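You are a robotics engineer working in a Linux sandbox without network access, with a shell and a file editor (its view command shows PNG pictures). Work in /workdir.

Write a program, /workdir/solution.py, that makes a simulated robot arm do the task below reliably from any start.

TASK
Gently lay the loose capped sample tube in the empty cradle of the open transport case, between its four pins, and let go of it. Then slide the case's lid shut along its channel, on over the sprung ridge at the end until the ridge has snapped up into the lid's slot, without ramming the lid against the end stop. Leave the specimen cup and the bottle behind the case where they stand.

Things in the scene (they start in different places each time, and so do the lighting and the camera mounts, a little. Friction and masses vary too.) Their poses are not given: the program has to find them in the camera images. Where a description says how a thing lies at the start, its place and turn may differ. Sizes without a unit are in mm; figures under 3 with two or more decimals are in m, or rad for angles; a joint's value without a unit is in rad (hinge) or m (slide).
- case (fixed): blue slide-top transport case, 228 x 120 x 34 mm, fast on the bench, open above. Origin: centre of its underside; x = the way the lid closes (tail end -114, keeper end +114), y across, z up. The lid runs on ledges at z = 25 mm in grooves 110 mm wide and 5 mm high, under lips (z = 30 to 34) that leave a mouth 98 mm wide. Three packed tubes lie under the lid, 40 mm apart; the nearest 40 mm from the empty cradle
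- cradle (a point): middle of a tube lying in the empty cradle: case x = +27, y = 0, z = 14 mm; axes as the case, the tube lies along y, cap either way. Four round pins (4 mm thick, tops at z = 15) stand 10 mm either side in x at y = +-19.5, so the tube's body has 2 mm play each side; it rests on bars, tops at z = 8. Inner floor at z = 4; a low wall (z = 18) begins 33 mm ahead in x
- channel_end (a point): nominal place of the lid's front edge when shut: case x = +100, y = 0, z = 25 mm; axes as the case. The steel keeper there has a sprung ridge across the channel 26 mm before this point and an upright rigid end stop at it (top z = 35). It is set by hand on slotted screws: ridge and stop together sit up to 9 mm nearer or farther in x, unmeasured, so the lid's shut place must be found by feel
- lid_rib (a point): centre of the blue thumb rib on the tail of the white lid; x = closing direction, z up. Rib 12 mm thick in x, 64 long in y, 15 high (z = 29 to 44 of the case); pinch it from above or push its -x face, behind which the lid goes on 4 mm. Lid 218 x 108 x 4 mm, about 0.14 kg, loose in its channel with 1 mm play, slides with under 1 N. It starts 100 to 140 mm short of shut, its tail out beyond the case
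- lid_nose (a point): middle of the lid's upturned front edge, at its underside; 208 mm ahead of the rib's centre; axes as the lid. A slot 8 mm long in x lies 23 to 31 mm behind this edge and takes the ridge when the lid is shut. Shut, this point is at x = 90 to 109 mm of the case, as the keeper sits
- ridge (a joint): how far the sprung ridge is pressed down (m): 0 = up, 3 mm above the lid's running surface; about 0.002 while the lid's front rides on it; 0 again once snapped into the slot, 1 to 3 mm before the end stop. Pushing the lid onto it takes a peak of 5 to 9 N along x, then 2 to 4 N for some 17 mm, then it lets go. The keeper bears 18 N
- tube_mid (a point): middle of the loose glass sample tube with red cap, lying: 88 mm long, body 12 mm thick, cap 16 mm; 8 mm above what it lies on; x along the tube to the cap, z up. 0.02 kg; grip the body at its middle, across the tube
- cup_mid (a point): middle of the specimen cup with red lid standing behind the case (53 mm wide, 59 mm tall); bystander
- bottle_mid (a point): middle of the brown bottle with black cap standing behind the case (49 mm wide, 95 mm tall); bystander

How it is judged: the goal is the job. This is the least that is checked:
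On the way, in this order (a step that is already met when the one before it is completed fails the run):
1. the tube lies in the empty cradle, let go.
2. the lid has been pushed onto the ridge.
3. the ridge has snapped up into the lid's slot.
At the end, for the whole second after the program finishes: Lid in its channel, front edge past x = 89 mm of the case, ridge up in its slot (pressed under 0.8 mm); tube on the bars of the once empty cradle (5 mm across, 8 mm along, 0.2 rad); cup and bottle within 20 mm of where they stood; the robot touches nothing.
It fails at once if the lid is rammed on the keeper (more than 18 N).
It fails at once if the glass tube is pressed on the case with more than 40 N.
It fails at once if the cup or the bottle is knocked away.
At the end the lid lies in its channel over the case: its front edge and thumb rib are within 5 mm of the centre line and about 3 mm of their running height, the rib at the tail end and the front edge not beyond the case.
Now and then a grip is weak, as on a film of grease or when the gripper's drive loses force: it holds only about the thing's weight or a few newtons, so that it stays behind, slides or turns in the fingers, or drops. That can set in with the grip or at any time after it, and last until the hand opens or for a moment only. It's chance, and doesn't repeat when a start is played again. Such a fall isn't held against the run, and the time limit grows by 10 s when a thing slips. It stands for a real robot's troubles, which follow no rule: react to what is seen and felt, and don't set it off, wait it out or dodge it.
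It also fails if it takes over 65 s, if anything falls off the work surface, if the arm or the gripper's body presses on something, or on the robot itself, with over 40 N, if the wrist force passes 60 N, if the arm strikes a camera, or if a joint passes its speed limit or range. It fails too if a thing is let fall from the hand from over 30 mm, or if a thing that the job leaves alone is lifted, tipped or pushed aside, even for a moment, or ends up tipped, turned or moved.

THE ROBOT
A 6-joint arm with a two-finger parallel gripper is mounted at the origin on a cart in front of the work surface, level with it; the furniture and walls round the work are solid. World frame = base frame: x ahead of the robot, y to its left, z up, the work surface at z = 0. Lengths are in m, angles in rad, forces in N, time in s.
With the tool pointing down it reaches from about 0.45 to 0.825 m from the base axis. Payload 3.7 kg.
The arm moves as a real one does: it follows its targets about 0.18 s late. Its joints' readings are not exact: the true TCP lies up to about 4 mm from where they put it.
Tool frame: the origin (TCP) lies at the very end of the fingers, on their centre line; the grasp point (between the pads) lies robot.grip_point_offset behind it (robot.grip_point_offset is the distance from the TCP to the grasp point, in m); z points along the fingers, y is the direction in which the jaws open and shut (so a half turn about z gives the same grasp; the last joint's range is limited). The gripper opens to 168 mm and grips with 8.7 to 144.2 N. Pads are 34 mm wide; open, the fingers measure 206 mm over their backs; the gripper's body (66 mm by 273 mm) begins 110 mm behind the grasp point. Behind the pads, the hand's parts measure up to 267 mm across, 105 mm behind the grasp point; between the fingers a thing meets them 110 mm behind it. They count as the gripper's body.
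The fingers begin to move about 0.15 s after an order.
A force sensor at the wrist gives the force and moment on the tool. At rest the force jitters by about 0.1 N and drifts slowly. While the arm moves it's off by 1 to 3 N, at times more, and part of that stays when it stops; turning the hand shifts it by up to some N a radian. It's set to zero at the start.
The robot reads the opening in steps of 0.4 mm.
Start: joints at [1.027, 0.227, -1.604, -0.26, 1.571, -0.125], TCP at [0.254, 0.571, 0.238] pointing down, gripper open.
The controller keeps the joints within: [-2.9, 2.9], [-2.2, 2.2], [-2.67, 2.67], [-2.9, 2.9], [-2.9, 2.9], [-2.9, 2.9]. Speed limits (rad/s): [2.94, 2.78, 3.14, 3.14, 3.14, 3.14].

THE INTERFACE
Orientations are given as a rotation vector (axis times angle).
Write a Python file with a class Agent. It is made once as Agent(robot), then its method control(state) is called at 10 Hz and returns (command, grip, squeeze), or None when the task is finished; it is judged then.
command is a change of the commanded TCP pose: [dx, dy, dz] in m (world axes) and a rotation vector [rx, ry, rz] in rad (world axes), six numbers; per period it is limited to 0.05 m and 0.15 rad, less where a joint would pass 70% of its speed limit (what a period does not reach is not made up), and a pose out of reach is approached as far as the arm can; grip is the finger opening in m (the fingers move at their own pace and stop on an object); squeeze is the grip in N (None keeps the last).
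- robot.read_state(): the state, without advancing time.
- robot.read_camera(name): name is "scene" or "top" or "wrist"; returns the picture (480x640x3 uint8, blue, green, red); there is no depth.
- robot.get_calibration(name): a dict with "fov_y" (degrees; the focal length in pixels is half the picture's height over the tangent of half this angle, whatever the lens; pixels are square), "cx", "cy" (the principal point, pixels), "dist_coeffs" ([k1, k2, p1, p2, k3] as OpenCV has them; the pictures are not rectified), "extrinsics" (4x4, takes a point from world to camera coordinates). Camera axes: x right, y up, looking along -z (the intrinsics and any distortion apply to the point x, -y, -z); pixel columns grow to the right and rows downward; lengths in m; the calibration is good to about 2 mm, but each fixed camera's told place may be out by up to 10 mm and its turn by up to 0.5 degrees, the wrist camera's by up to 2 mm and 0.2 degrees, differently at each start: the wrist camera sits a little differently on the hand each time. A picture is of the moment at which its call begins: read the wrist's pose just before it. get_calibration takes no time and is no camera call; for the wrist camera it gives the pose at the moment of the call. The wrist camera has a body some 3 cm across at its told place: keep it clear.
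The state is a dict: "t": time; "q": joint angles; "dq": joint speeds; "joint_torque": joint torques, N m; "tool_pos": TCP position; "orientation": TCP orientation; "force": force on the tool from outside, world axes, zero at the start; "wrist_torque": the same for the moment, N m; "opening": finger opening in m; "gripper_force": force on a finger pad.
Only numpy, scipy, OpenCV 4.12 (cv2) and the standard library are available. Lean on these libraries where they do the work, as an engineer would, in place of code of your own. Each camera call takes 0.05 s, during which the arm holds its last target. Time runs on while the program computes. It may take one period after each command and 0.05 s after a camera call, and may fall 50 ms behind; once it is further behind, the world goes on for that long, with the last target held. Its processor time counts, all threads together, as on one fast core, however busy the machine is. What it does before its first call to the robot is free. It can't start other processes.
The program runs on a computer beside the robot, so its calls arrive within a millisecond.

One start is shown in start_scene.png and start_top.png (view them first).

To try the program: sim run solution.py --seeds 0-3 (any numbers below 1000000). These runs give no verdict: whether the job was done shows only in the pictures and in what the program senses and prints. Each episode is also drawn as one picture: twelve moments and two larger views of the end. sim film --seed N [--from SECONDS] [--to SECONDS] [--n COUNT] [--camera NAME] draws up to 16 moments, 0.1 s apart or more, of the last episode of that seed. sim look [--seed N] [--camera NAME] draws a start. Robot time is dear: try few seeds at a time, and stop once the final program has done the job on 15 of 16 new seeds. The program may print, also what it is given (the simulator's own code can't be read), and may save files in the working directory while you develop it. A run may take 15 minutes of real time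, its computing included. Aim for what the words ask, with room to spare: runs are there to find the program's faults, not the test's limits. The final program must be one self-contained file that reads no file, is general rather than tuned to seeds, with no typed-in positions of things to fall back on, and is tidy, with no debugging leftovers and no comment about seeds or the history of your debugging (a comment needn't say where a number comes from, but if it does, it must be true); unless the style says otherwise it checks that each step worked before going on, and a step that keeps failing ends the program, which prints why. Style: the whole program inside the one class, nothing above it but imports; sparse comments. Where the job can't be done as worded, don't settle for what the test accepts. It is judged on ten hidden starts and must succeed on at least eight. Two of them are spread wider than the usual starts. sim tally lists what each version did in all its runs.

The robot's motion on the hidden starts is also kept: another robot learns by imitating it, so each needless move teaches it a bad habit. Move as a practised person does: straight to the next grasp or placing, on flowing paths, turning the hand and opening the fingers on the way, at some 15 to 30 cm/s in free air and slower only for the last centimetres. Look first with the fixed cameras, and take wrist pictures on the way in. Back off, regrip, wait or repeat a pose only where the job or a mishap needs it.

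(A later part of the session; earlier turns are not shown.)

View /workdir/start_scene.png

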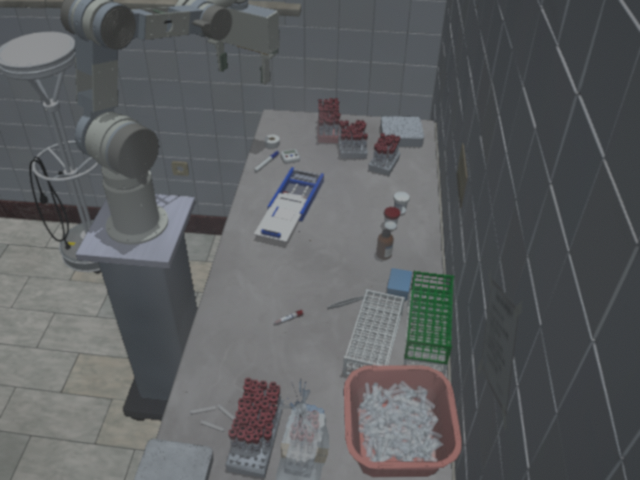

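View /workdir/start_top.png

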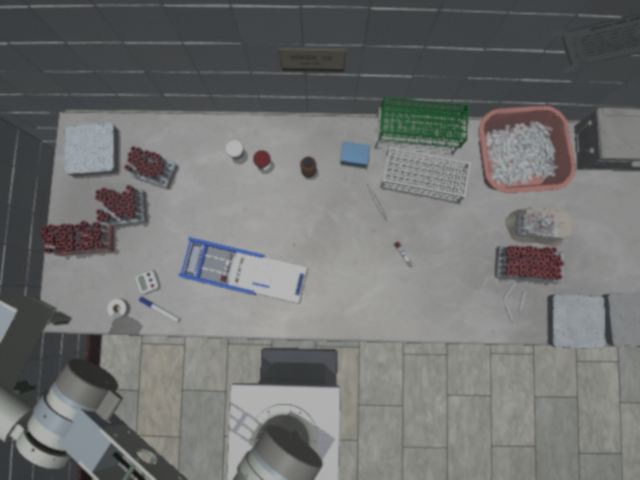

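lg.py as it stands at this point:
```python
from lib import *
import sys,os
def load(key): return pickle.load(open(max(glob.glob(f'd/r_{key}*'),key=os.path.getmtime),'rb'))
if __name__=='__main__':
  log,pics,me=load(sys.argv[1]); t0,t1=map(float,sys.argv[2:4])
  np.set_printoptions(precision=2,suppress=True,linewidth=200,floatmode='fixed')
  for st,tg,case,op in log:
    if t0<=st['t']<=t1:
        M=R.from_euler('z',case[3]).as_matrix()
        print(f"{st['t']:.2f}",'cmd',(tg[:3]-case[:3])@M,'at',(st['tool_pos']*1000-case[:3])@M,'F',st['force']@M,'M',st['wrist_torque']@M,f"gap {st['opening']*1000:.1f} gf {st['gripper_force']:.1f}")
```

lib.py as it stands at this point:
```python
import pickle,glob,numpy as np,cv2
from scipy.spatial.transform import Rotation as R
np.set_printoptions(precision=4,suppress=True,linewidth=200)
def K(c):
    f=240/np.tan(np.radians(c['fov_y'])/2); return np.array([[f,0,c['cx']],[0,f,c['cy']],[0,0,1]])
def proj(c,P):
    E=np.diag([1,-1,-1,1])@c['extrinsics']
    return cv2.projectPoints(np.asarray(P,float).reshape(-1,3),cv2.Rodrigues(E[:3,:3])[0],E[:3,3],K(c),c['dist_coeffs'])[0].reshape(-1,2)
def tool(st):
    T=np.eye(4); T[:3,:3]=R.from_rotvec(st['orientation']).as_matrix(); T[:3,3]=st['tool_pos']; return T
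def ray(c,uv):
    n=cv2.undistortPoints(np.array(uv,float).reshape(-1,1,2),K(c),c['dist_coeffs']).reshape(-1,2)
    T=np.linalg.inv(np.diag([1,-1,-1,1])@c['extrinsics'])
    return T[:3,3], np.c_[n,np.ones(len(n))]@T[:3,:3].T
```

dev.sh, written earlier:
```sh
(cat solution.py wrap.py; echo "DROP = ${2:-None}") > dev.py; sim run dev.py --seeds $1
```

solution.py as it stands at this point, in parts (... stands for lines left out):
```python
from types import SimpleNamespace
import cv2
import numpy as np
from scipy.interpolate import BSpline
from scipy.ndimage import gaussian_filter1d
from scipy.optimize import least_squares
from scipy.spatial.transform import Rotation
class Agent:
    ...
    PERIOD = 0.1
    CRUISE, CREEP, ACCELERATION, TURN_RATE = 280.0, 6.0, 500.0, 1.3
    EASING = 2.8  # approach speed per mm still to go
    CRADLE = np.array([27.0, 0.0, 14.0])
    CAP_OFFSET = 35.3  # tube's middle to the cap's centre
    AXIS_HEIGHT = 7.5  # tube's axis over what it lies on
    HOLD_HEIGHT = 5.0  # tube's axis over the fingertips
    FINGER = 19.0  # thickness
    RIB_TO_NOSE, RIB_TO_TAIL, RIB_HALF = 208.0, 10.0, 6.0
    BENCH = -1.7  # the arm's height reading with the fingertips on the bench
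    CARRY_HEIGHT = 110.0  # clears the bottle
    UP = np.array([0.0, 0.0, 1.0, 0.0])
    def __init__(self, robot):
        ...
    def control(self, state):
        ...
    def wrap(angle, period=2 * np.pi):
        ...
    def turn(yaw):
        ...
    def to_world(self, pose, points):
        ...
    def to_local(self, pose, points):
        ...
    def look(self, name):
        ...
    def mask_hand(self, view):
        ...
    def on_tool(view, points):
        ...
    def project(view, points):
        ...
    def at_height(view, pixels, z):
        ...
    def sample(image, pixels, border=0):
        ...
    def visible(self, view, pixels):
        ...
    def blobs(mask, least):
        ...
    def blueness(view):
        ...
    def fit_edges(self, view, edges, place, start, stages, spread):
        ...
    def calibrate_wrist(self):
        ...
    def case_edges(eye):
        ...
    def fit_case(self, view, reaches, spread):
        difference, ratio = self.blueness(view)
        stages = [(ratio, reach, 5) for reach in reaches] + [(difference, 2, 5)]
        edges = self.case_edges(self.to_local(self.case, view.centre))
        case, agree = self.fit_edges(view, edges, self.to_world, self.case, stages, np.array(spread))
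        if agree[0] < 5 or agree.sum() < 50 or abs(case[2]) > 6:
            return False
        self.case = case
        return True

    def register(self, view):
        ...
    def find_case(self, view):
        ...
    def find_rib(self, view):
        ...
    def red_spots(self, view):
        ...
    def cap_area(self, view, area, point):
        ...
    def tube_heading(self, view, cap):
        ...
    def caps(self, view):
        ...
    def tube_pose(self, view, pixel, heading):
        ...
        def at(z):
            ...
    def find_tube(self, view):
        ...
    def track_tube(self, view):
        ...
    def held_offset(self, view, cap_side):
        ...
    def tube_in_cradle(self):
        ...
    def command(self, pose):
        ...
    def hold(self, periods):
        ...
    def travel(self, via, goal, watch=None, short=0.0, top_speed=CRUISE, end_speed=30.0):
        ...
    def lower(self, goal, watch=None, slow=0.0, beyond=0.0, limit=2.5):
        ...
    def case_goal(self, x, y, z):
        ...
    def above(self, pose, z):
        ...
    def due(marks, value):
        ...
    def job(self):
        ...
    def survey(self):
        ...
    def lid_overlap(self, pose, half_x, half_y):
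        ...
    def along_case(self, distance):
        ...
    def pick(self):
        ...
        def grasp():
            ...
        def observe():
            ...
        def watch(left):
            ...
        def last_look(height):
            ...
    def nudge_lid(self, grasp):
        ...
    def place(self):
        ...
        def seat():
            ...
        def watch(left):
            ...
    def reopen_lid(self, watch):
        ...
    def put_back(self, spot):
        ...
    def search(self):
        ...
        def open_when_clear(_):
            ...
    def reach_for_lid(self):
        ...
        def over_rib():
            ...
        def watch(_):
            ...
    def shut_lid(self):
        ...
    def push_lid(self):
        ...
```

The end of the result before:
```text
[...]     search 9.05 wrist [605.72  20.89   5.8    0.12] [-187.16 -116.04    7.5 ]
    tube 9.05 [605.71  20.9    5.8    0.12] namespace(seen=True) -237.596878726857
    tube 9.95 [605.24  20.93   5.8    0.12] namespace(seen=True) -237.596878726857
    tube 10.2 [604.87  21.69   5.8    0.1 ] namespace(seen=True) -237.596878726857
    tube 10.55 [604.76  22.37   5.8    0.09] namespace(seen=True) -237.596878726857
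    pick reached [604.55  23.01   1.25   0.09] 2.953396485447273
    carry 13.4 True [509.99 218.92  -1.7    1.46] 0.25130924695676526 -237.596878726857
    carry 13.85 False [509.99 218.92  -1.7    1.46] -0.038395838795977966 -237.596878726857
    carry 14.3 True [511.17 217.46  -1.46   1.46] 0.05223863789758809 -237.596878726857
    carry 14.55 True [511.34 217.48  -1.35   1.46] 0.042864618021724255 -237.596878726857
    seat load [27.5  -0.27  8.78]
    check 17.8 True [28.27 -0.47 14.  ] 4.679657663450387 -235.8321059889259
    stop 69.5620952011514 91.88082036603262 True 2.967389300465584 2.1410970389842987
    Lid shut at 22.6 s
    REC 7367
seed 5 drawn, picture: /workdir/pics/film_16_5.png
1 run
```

```bash
cd /workdir; python3 lg.py 7966 13.3 14.8 | cut -c1-130; bash dev.sh 6 "lambda x,s: x[0]>-300"; bash dev.sh 7 "lambda x,s: x[0]>-200";  bash dev.sh 9 "lambda x,s: x[0]>-90";  bash dev.sh 10 "lambda x,s: x[0]>15"
```

```text
13.35 cmd [-436.20  -81.03    1.16] at [-435.37  -81.75    3.27] F [-0.38  0.10 -0.24] M [ 0.01 -0.01  0.01] gap 40.0 gf 0.0
13.45 cmd [-436.20  -81.03    1.16] at [-435.42  -81.62    2.60] F [-0.15  0.09 -0.53] M [-0.00 -0.03 -0.01] gap 40.0 gf 0.0
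13.55 cmd [-436.20  -81.03    1.16] at [-435.54  -81.42    2.17] F [-0.03 -0.02 -0.70] M [-0.01 -0.01 -0.01] gap 36.7 gf 0.0
13.65 cmd [-436.20  -81.03    1.16] at [-435.68  -81.37    2.11] F [ 0.10 -0.48 -0.72] M [-0.02 -0.01  0.00] gap 23.2 gf 0.0
13.75 cmd [-436.20  -81.03    3.20] at [-435.76  -81.36    2.14] F [-0.11 -0.07 -0.35] M [-0.01 -0.02 -0.01] gap 11.6 gf 15.0
13.85 cmd [-436.20  -81.03    6.67] at [-435.78  -81.34    2.14] F [-0.16 -0.06 -0.43] M [-0.01 -0.03 -0.00] gap 11.6 gf 15.0
13.95 cmd [-436.20  -81.03   12.56] at [-435.59  -81.10    2.38] F [ 0.18  0.08 -1.02] M [-0.00 -0.02  0.00] gap 11.6 gf 3.6
14.05 cmd [-436.20  -81.03   22.59] at [-435.35  -80.81    4.60] F [ 0.41  1.11 -0.70] M [-0.01 -0.02  0.00] gap 11.6 gf 0.5
14.15 cmd [-436.20  -81.03   37.61] at [-435.22  -80.65    9.35] F [-0.30  0.92 -0.88] M [-0.03  0.00  0.00] gap 11.6 gf 0.5
14.25 cmd [-436.20  -81.03   45.12] at [-434.86  -80.24   16.85] F [ 0.06  0.68 -2.44] M [ 0.01 -0.03  0.01] gap 6.4 gf 0.0
14.35 cmd [-436.20  -81.03   48.88] at [-435.32  -80.77   28.97] F [ 0.00 -0.44 -1.33] M [ 0.02 -0.03  0.00] gap 0.7 gf 0.0
14.45 cmd [-436.20  -81.03   48.88] at [-436.60  -82.23   41.66] F [0.44 0.13 0.68] M [-0.01 -0.00 -0.01] gap 0.4 gf 0.0
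14.55 cmd [-436.20  -81.03   48.88] at [-436.81  -82.47   48.46] F [-0.29  0.33  0.66] M [ 0.00 -0.01  0.00] gap 0.4 gf 0.0
14.65 cmd [-436.20  -81.03   50.92] at [-436.22  -81.79   49.63] F [-0.64  0.39 -0.24] M [ 0.01 -0.03 -0.00] gap 0.4 gf 0.0
14.75 cmd [-436.20  -81.03   54.38] at [-435.55  -81.03   48.91] F [ 0.39  0.34 -0.85] M [ 0.00 -0.02  0.00] gap 0.4 gf 0.0
seed 6: ran (26.35 s)
  peaks (forces smoothed over 0.04 s; joint_speed as a share of its limit): {'wrist_N': 10.24, 'joint_speed': 0.44}
  printed:
    top [625.43 169.88  -1.7    1.51] -227.4788918796861 [ 507.5  -247.76    5.8     4.17] [ 0.08  0.54 -0.96]
    case 2.2 [622.87 169.27  -1.7    1.51]
    tube 3.35 [ 507.5  -247.76    5.8     4.17] namespace(seen=False) -222.86945663884958
    tube 3.8 [ 503.58 -244.5     5.8     4.15] namespace(seen=True) -222.62340276027814
    tube 4.05 [ 503.57 -243.76    5.8     4.15] namespace(seen=True) -222.62340276027814
    tube 4.4 [ 503.8  -244.05    5.8     4.15] namespace(seen=True) -222.62340276027814
    pick reached [ 504.05 -243.29    1.36    1.01] 3.063613610486815
    DROP 7.35 [-296.03   67.52  109.93]
    The tube was lost at 8.2 s
    search 10.3 top [477.4    5.9    5.8    5.53] [-171.61  135.64    7.5 ]
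    search 10.6 top [477.41   6.12   5.8    5.52] [-171.39  135.65    7.5 ]
    tube 11.25 [477.41   6.12   5.8    5.52] namespace(seen=True) -223.43726560512278
    tube 11.8 [473.65   9.16   5.8    5.53] namespace(seen=True) -223.2148024380874
    tube 12.15 [474.5    9.96   5.8    5.52] namespace(seen=True) -223.3827671417706
    tube 12.5 [474.63   9.89   5.8    5.52] namespace(seen=True) -223.3625364017943
    pick reached [474.64  10.42   1.5   -0.77] 3.202143809315194
    carry 15.35 True [622.76 170.37  -1.7    1.51] 0.01710881084792959 -224.3462761428971
    carry 15.8 False [622.76 170.37  -1.7    1.51] 0.026195118914102977 -224.3462761428971
    carry 16.15 True [623.8  168.73  -1.34   1.51] 0.10870035284862922 -224.3462761428971
    carry 16.5 True [623.88 168.72  -1.44   1.51] 0.07651466589093303 -224.3462761428971
    seat load [27.47 -0.47  9.05]
    check 19.75 True [29.26 -0.7  14.  ] 4.667291021824051 -223.49356618563348
    stop 86.5602706903586 108.22312488837352 True 2.6961971819400787 2.0954854041337967
    Lid shut at 25.1 s
    REC 0892
seed 6 drawn, picture: /workdir/pics/film_17_6.png
1 run
seed 7: ran (24.1 s)
  peaks (forces smoothed over 0.04 s; joint_speed as a share of its limit): {'wrist_N': 8.76, 'joint_speed': 0.41}
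  printed:
    top [629.38 193.21  -1.7    1.43] -224.11270680512487 [ 411.73 -248.72    5.8     0.72] [-0.03 -0.42 -0.14]
    case 2.1 [624.71 190.26  -1.7    1.44]
    tube 3.45 [ 405.02 -248.09    5.8     0.72] namespace(seen=True) -220.02766856433882
    tube 3.9 [ 405.93 -247.82    5.8     0.75] namespace(seen=True) -220.02766856433882
    tube 4.15 [ 405.98 -247.05    5.8     0.75] namespace(seen=True) -220.02766856433882
    tube 4.5 [ 405.91 -247.32    5.8     0.75] namespace(seen=True) -220.02766856433882
    pick reached [ 406.3  -246.62    1.21    0.75] 2.908534024424428
    DROP 8.05 [-181.98   66.75  113.99]
    carry 8.25 True [623.75 191.51  -1.7    1.44] 2.8041950960984536 -221.98845485788286
    The tube was lost at 9.0 s
    search 9.7 wrist [584.93  83.2   34.8    0.16] [-112.49   24.16   36.5 ]
    search 9.95 wrist [585.07  82.58  34.8    0.17] [-113.08   23.94   36.5 ]
    tube 9.95 [584.98  83.22  34.8    0.16] namespace(seen=True) -221.98845485788286
    tube 10.65 [586.06  78.14  34.8    0.31] namespace(seen=True) -221.98845485788286
    tube 11.0 [586.06  78.14  34.8    0.31] namespace(seen=True) -221.95991722449014
    tube 11.45 [585.14  80.95  34.8    0.28] namespace(seen=True) -221.95991722449014
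    pick fingers [585.42  81.26  32.03   0.28] 33.72903853177117
    carry 14.2 True [623.77 191.02  -1.7    1.44] 1.0595537103247352 -221.78324174679562
    carry 14.55 True [624.28 190.22  -1.7    1.44] 1.0101247715784254 -221.4480888811689
    carry 15.0 True [625.2  189.73  -1.43   1.44] 1.1063131125016525 -221.4480888811689
    carry 15.35 True [625.33 189.68  -1.43   1.44] 1.0853803520449432 -221.4480888811689
    seat load [27.28 -0.24 12.95]
    check 17.9 True [28.47 -0.51 14.  ] 4.670501628968525 -221.37377789094654
    stop 73.05034224625366 96.18762523117591 True 2.500295117497444 2.6259713619947433
    Lid shut at 22.8 s
    REC 9975
seed 7 drawn, picture: /workdir/pics/film_18_7.png
1 run
seed 9: ran (36.05 s)
  peaks (forces smoothed over 0.04 s; joint_speed as a share of its limit): {'wrist_N': 25.47, 'joint_speed': 0.22}
  printed:
    top [471.5  195.01  -1.7    1.7 ] -240.39701233987736 [ 548.45 -273.51    5.8     1.88] [0.35 0.85 0.01]
    case 2.1 [458.03 185.59  -1.7    1.71]
    tube 3.45 [ 533.81 -279.14    5.8     1.85] namespace(seen=True) -236.75796071859978
    tube 3.9 [ 534.14 -276.96    5.8     1.87] namespace(seen=True) -236.75796071859978
    tube 4.15 [ 534.15 -276.27    5.8     1.87] namespace(seen=True) -236.75796071859978
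    tube 4.5 [ 534.09 -275.08    5.8     1.87] namespace(seen=True) -236.75796071859978
    pick reached [ 534.27 -274.21    1.18   -1.27] 2.8833981447882477
    carry 8.15 True [454.49 198.43  -1.7    1.72] -1.2141605448277204 -247.7654585073115
    DROP 8.5 [-66.76  -4.4  106.7 ]
    carry 8.6 False [454.49 198.43  -1.7    1.72] -1.1889566054034972 -247.5473353958166
    seat watch [25.89 -1.7  53.28]
    The tube was lost at 9.3 s
    search 10.55 wrist [445.5  231.26  12.3    3.28] [33.79  4.1  14.  ]
    search 10.8 wrist [445.14 231.24  12.3    3.28] [33.82  4.45 14.  ]
    tube 10.8 [445.52 231.24  12.3    3.28] namespace(seen=True) -247.5473353958166
    tube 11.6 [446.61 230.73  12.3    3.26] namespace(seen=True) -247.5473353958166
    pick fingers [447.17 230.68  18.25   0.12] 19.946163233351335
    No way down to the tube at 15.2 s
    search 16.45 wrist [445.3  230.43  12.3    3.26] [33.    4.41 14.  ]
    search 16.7 wrist [445.29 230.4   12.3    3.26] [32.97  4.43 14.  ]
    tube 16.7 [445.16 230.89  12.3    3.28] namespace(seen=True) -247.5473353958166
    tube 17.5 [446.56 230.82  12.3    3.26] namespace(seen=True) -247.5473353958166
    pick fingers [447.39 230.95  18.21   0.12] 19.914871131570074
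    No way down to the tube at 21.1 s
    search 22.45 wrist [445.36 230.51  12.3    3.26] [33.06  4.34 14.  ]
    search 22.7 wrist [445.37 230.51  12.3    3.26] [33.07  4.33 14.  ]
    tube 22.7 [445.61 230.63  12.3    3.26] namespace(seen=True) -247.5473353958166
    tube 23.5 [446.28 230.76  12.3    3.26] namespace(seen=True) -247.5473353958166
    pick fingers [447.   231.03  18.21   0.12] 19.913787299557548
    No way down to the tube at 27.1 s
    search 28.45 wrist [445.14 231.    12.3    3.28] [33.59  4.49 14.  ]
    search 28.7 wrist [445.25 230.45  12.3    3.26] [33.02  4.46 14.  ]
    tube 28.7 [445.45 230.52  12.3    3.26] namespace(seen=True) -247.5473353958166
    tube 29.5 [445.83 230.62  12.3    3.26] namespace(seen=True) -247.5473353958166
    pick fingers [446.44 231.1   18.22   0.12] 19.921918686919224
    No way down to the tube at 33.1 s
    search 34.45 wrist [445.35 230.59  12.3    3.26] [33.15  4.34 14.  ]
    search 34.7 wrist [445.29 230.47  12.3    3.26] [33.04  4.41 14.  ]
    Stopped at 34.7 s: the tube could not be laid in the cradle
    REC 7046
seed 9 drawn, picture: /workdir/pics/film_19_9.png
1 run
seed 10: ran (19.05 s)
  peaks (forces smoothed over 0.04 s; joint_speed as a share of its limit): {'wrist_N': 7.38, 'joint_speed': 0.28}
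  printed:
    top [585.22  49.46  -1.7    1.39] -230.68953992759012 [ 438.11 -354.33    5.8     5.78] [-1.06 -1.38  1.4 ]
    case 2.7 [582.31  44.32  -1.7    1.4 ]
    tube 3.85 [ 433.77 -366.11    5.8     6.02] namespace(seen=True) -228.13395914590683
    tube 4.3 [ 434.2  -364.42    5.8     5.99] namespace(seen=True) -227.82698477079109
    tube 4.55 [ 434.4  -363.34    5.8     5.97] namespace(seen=True) -227.65694349840496
    tube 4.9 [ 434.32 -362.91    5.8     5.95] namespace(seen=True) -227.65694349840496
    pick reached [ 434.64 -362.15    1.13   -0.33] 2.833986650521295
    carry 8.45 True [581.4   46.55  -1.7    1.4 ] -0.04931980469320507 -230.42656186437097
    carry 8.9 True [582.11  44.59  -1.7    1.4 ] -0.051240073519693397 -228.26960671747202
    DROP 9.15 [20.7   1.   77.96]
    carry 9.35 True [582.57  43.83  -1.82   1.4 ] 3.744053021540381 -228.26960671747202
    carry 9.7 True [582.66  43.65  -1.56   1.4 ] 2.3061982082094232 -228.26960671747202
    seat watch [27.76  0.04 22.51]
    The tube was lost at 10.2 s
    search 11.45 wrist [584.89  71.46  12.44   6.13] [27.78  2.52 14.  ]
    search 11.7 wrist [584.91  71.44  12.44   6.13] [27.77  2.51 14.  ]
    check 12.55 True [28.79  1.97 14.  ] 4.690825170445095 -228.3354153041269
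    stop 76.74242851344606 100.07387188051972 True 2.951025925576687 2.0439190417528152
    Lid shut at 17.8 s
    REC 8526
seed 10 drawn, picture: /workdir/pics/film_20_10.png
1 run
```

```bash
cd /workdir; cat > vw.py <<'E'
from lib import *
from lg import load
import sys
log,pics,me=load(sys.argv[1]); T=[]
for t in map(float,sys.argv[2:]):
    p=min(pics,key=lambda p:abs(p[3]['t']-t)); im=p[1].copy(); cv2.putText(im,f"{p[0]} {p[3]['t']:.2f}",(5,20),0,.7,(0,255,255),2); T.append(cv2.resize(im,None,fx=1.5,fy=1.5,interpolation=cv2.INTER_CUBIC)[:600])
T+=[T[0]*0]*(-len(T)%2)
cv2.imwrite('m.png',np.vstack([np.hstack(T[i:i+2]) for i in range(0,len(T),2)]))
E
python3 vw.py 7046 8.15 8.6 10.5 11.55
```

View /workdir/m.png

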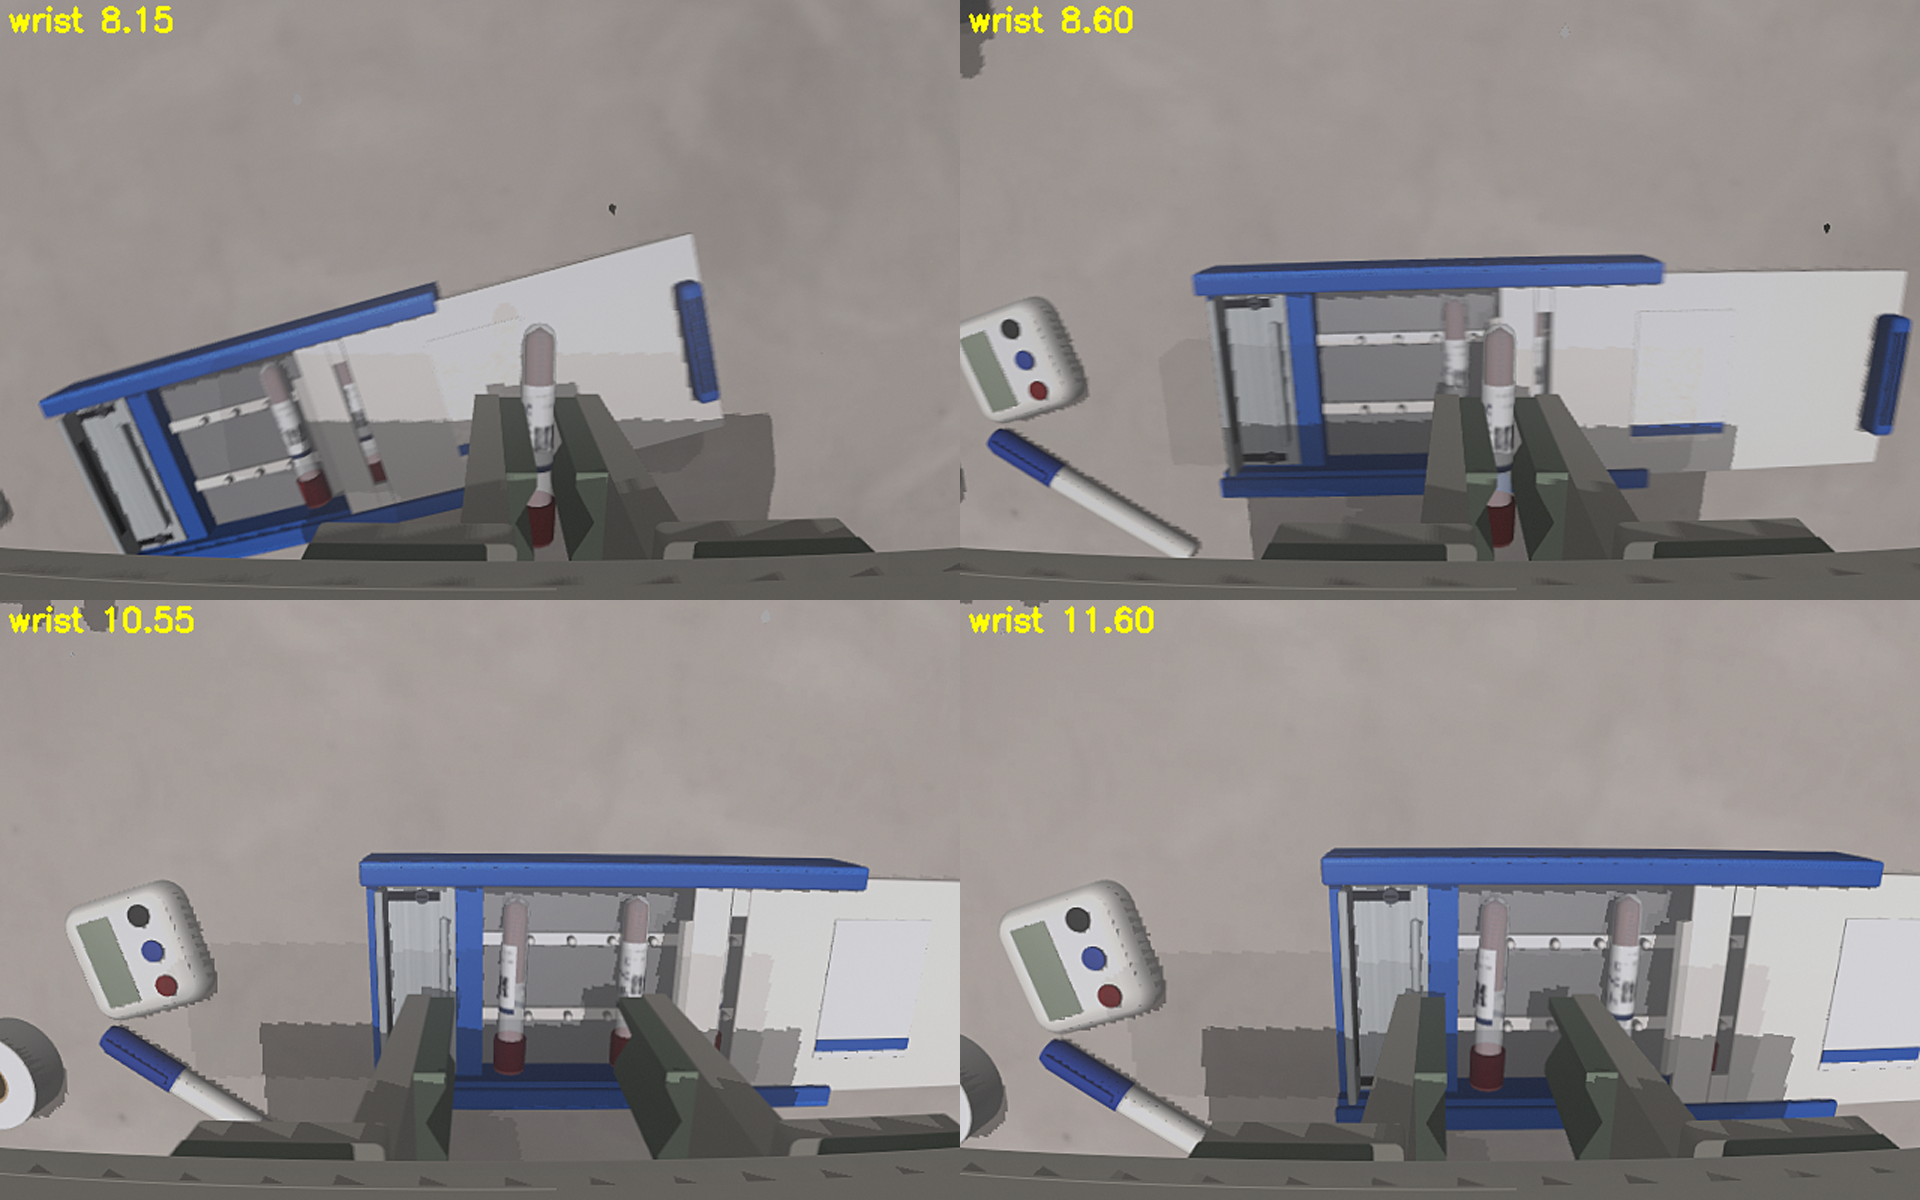

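```bash
cd /workdir; cat > an3.py <<'E'
from lib import *
from lg import load
from solution import Agent
class Rb:
    def read_state(s): return s.st
    def get_calibration(s,n): return s.c
    def read_camera(s,n): return s.im
np.set_printoptions(precision=2,suppress=True); T=[]
for key,t,true in [('7046',8.15,None),('7562',12.55,None),('7562',13.0,None)]:
    log,pics,me=load(key); r=Rb(); a=Agent(r); a.mount_error=me; final=log[-1][2].copy(); final[2]=-1.7
    if key=='7046':
        n,r.im,r.c,r.st=min(pics,key=lambda p:abs(p[3]['t']-11.6)); a.case=final; print(a.fit_case(a.look(n),(25,8,4),(5,5,0,.02)),a.case); final=a.case
    n,r.im,r.c,r.st=min(pics,key=lambda p:abs(p[3]['t']-t)); v=a.look(n); df,ra=a.blueness(v)
    row=[]
    for im in (r.im,np.dstack([np.clip(ra+60,0,255)]*3).astype('u1')):
        im=cv2.resize(im,None,fx=2,fy=2,interpolation=cv2.INTER_CUBIC)
        for ed in a.case_edges(a.to_local(final,v.centre)):
            for q in a.project(v,a.to_world(final,np.linspace(ed[0],ed[1],ed[3]))): cv2.circle(im,tuple(np.int32(q*2+1).tolist()),1,(0,0,255),-1)
        row.append(im[300:780,:950])
    T.append(np.hstack(row))
cv2.imwrite('m.png',np.vstack(T))
E
python3 an3.py
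```

View /workdir/m.png

```text
True [458.07 186.23  -1.7    1.71]
```

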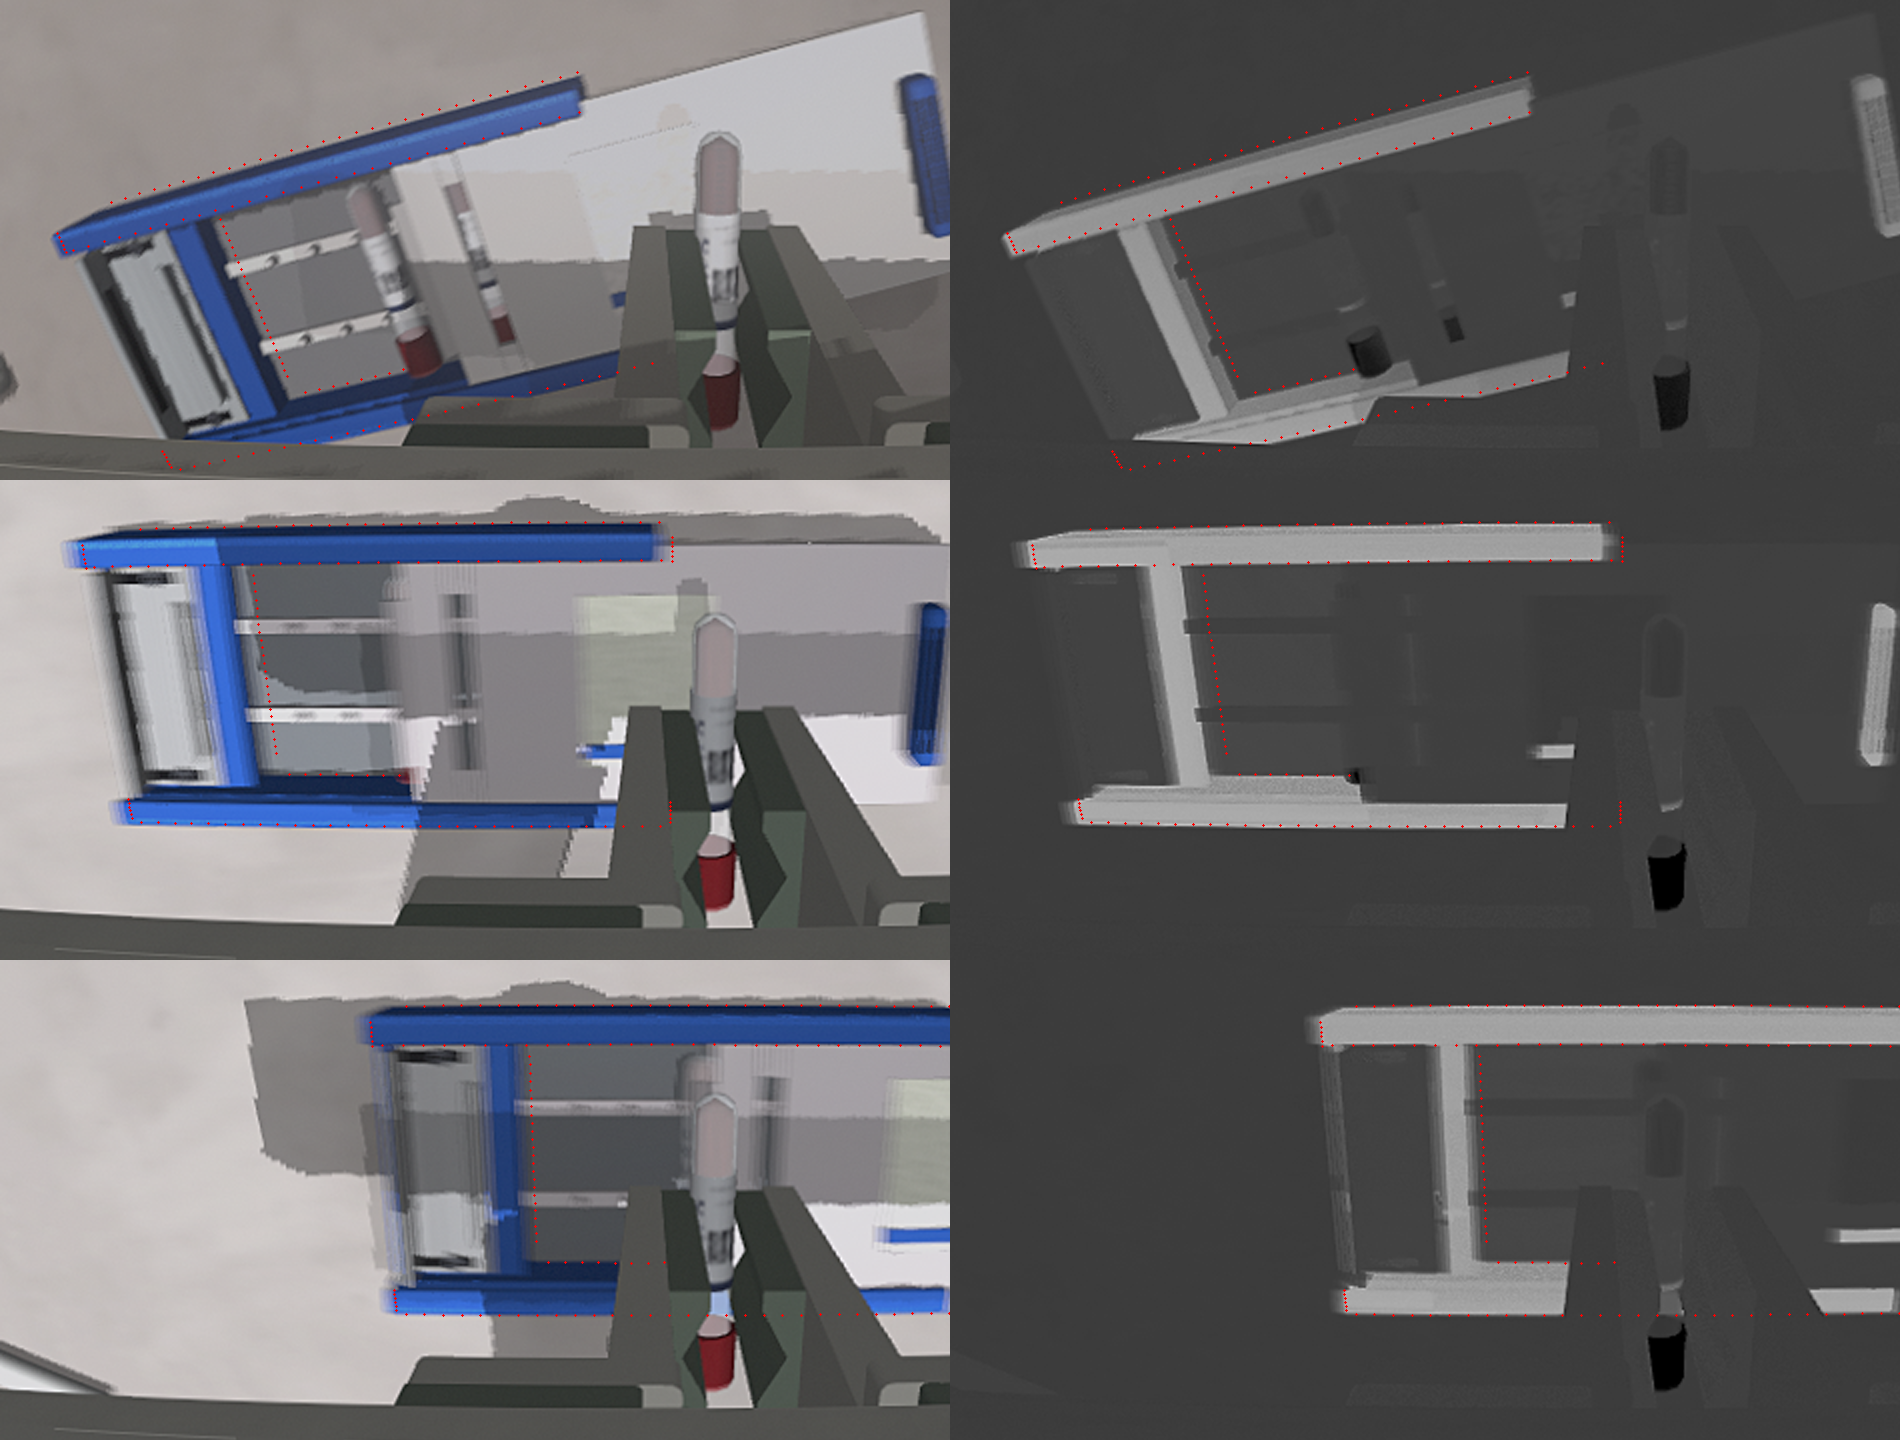

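```bash
cd /workdir; cat > an4.py <<'E'
from lib import *
from lg import load
from solution import Agent
import sys
class Rb:
    def read_state(s): return s.st
    def get_calibration(s,n): return s.c
    def read_camera(s,n): return s.im
np.set_printoptions(precision=1,suppress=True)
for key in '6437 7059 8558 7562 6904 9891 2096 7966 7060 7367 0892 9975 7046 8526'.split():
    log,pics,me=load(key); r=Rb(); a=Agent(r); a.mount_error=me; final=log[-1][2].copy(); final[2]=-1.7
    if key=='7046': final=np.array([458.07,186.23,-1.7,1.708])
    out=[]
    for n,r.im,r.c,r.st in pics[2:]:
        if n!='wrist': continue
        v=a.look(n); p=a.to_local(final,v.tool_pos)
        if abs(p[0]+60)>220 or abs(p[1])>200: continue
        a.case=final+[4,-6,0,.015]; ok=a.fit_case(v,(16,6,3),(5,5,0,.02))
        d=a.to_local(final,a.case[:3]); out.append(f"{p[0]:.0f}:"+(f"({d[0]:.1f},{d[1]:.1f})" if ok else "X"))
    print(key,' '.join(out[:14]))
E
python3 an4.py; sed -i 's/stages = \[(ratio, reach, 5) for reach in reaches\]/stages = [(ratio.clip(0, 50), reach, 4) for reach in reaches]/' solution.py; echo; python3 an4.py
```

```text
6437 56:(-1.4,0.3) -81:X -194:(1.8,1.2) -268:X -254:X -120:(2.9,1.3) -8:(2.1,0.5) 29:(-0.0,0.0) -47:(0.2,0.5) -131:(1.3,0.9)
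7059 78:(0.3,-0.1) -254:X -258:X -94:(8.9,2.9) 7:(2.4,0.8) 33:(0.3,-0.2) -46:(1.0,0.9) -129:(3.9,1.4)
8558 70:(0.6,0.7) -251:X -117:(1.4,1.1) -12:(0.2,0.6) 26:(0.0,-0.0) -49:(0.5,0.7) -132:(1.6,1.2)
7562 88:(-0.9,0.3) -51:(0.7,1.3) -174:X -251:X -265:X -122:(9.4,0.4) -4:(6.7,-0.3) 34:(0.1,-0.3) -46:(0.8,0.3) -131:(4.0,0.3)
6904 -89:(1.7,0.9) -192:(3.6,1.4) -265:X -132:(2.2,1.2) 6:(0.5,0.4) 28:(-0.0,0.0) -47:(0.9,0.5) -129:(2.3,1.1)
9891 54:(-0.6,1.1) -118:(2.2,1.3) -8:(0.5,0.6) 28:(0.0,0.1) -47:(1.1,0.7) -129:(2.6,1.1)
2096 55:(-0.1,0.3) -229:X -137:(1.2,1.3) 1:X 27:(0.0,0.1) -46:(0.5,0.7) -130:(1.5,1.2)
7966 51:(-1.1,1.0) -250:X -118:(2.2,1.3) -34:(1.0,0.7) 27:(0.1,0.1) 28:(0.0,0.0) -46:(1.2,0.6) -130:(2.7,1.0)
7060 63:(0.0,0.4) -172:X -254:X -95:(1.1,1.6) -95:(1.2,1.7) -95:(1.2,1.7) -156:(2.1,2.3) -230:X -261:X -116:(1.6,2.0) -8:X 28:(0.1,0.2) 28:(-0.0,0.1) -46:(0.8,0.9)
7367 56:(-0.7,0.5) -257:X -129:(1.7,1.3) -58:(0.7,1.0) -58:(0.7,1.0) -58:(0.6,1.0) -108:(1.2,1.4) -151:(2.1,1.7) -184:(2.7,2.2) -103:(1.3,1.5) -5:X 28:(-0.0,0.2) 28:(0.0,0.1) -46:(0.7,0.6)
0892 54:(0.5,1.0) -244:X -61:(0.9,1.4) -60:X -78:(1.3,1.6) -136:(2.6,1.6) -162:(3.3,1.5) -168:(3.7,1.3) -93:(1.6,1.2) -2:X 27:(-0.0,0.2) 28:(-0.0,0.1) -46:(0.7,1.0) -130:(1.8,1.8)
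9975 61:(0.5,0.7) -128:(1.6,1.8) 41:(-0.2,0.2) 41:(-0.3,0.2) 41:(-0.3,0.2) 15:(0.1,0.5) -50:(0.7,1.3) -115:(1.2,1.5) -101:(1.1,1.4) -27:(0.4,1.1) 27:(0.0,0.2) 27:(-0.0,0.0) -50:(0.6,1.1) -135:(1.7,1.9)
7046 59:(-0.6,0.1) -144:(4.6,1.8) -24:X 40:(0.3,0.2) 40:(0.3,0.2) 40:(0.3,0.2) 46:(0.3,0.0) 45:(0.3,0.1) 45:(0.3,0.1) 45:(0.3,0.1) 46:(0.3,0.0) 46:(0.3,0.1) 46:(0.3,0.1) 46:(0.3,0.1)
8526 58:(0.6,0.5) -244:(4.8,2.1) -136:(2.6,1.7) -25:(0.8,0.7) 28:(0.2,0.1) 28:(-0.0,0.0) 27:(0.3,0.3) 27:(0.3,0.3) -39:(1.0,0.8) -148:(2.9,1.6)

6437 56:(-1.4,0.3) -81:X -194:(1.8,1.2) -268:X -254:X -120:(2.9,1.3) -8:(2.1,0.5) 29:(0.0,0.0) -47:(0.1,0.5) -131:(1.2,0.9)
7059 78:(-3.8,-0.3) -254:(4.5,2.0) -258:X -94:(8.7,2.9) 7:(2.4,0.8) 33:(0.3,-0.2) -46:(-1.3,0.9) -129:(3.9,1.4)
8558 70:(0.6,0.7) -251:X -117:(1.4,1.1) -12:(0.2,0.6) 26:(0.0,-0.0) -49:(0.5,0.7) -132:(1.6,1.2)
7562 88:(-5.6,0.2) -51:(-5.1,1.3) -174:X -251:X -265:X -122:(9.4,0.4) -4:(2.8,-0.3) 34:(0.1,-0.3) -46:(-1.1,0.3) -131:(3.9,0.3)
6904 -89:(1.7,0.9) -192:(3.6,1.4) -265:X -132:(2.1,1.2) 6:(0.5,0.4) 28:(-0.0,0.0) -47:(0.9,0.5) -129:(2.3,1.1)
9891 54:(-0.6,1.1) -118:(2.2,1.3) -8:(0.5,0.6) 28:(0.0,0.1) -47:(1.1,0.7) -129:(2.6,1.1)
2096 55:(-0.1,0.3) -229:X -137:(1.2,1.3) 1:X 27:(0.0,0.1) -46:(0.5,0.7) -130:(1.5,1.2)
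7966 51:(-1.1,1.0) -250:X -118:(2.2,1.3) -34:(1.0,0.7) 27:(0.1,0.1) 28:(0.0,0.0) -46:(1.2,0.6) -130:(2.7,1.0)
7060 63:(0.0,0.4) -172:X -254:X -95:(1.1,1.6) -95:(1.2,1.7) -95:(1.2,1.7) -156:(2.1,2.3) -230:X -261:X -116:(1.6,2.0) -8:X 28:(0.0,0.2) 28:(-0.0,0.0) -46:(0.8,0.9)
7367 56:(-0.7,0.5) -257:X -129:(1.7,1.3) -58:(0.7,1.0) -58:(0.7,1.0) -58:(0.6,1.0) -108:(1.2,1.4) -151:(2.0,1.8) -184:(2.6,2.2) -103:(1.3,1.5) -5:X 28:(-0.1,0.2) 28:(0.0,0.1) -46:(0.7,0.6)
0892 54:(0.5,1.0) -244:X -61:(0.9,1.4) -60:X -78:(1.3,1.6) -136:(2.6,1.6) -162:(3.3,1.5) -168:(3.7,1.3) -93:(1.6,1.2) -2:X 27:(-0.0,0.1) 28:(-0.0,0.1) -46:(0.7,1.0) -130:(1.8,1.8)
9975 61:(0.5,0.7) -128:(1.6,1.8) 41:(-0.2,0.2) 41:(-0.3,0.2) 41:(-0.3,0.2) 15:(0.1,0.5) -50:(0.6,1.3) -115:(1.2,1.5) -101:(1.1,1.4) -27:(0.4,1.1) 27:(0.0,0.2) 27:(0.0,0.0) -50:(0.6,1.1) -135:(1.7,1.9)
7046 59:(-0.6,0.1) -144:(4.5,1.8) -24:X 40:(0.3,0.2) 40:(0.3,0.2) 40:(0.3,0.2) 46:(0.3,0.0) 45:(0.3,0.1) 45:(0.3,0.1) 45:(0.3,0.1) 46:(0.3,0.0) 46:(0.3,0.1) 46:(0.3,0.1) 46:(0.3,0.1)
8526 58:(0.6,0.5) -244:(4.8,2.1) -136:(2.6,1.7) -25:(0.8,0.7) 28:(0.2,0.1) 28:(-0.0,0.0) 27:(0.3,0.3) 27:(0.3,0.3) -39:(1.0,0.8) -148:(2.9,1.6)
```

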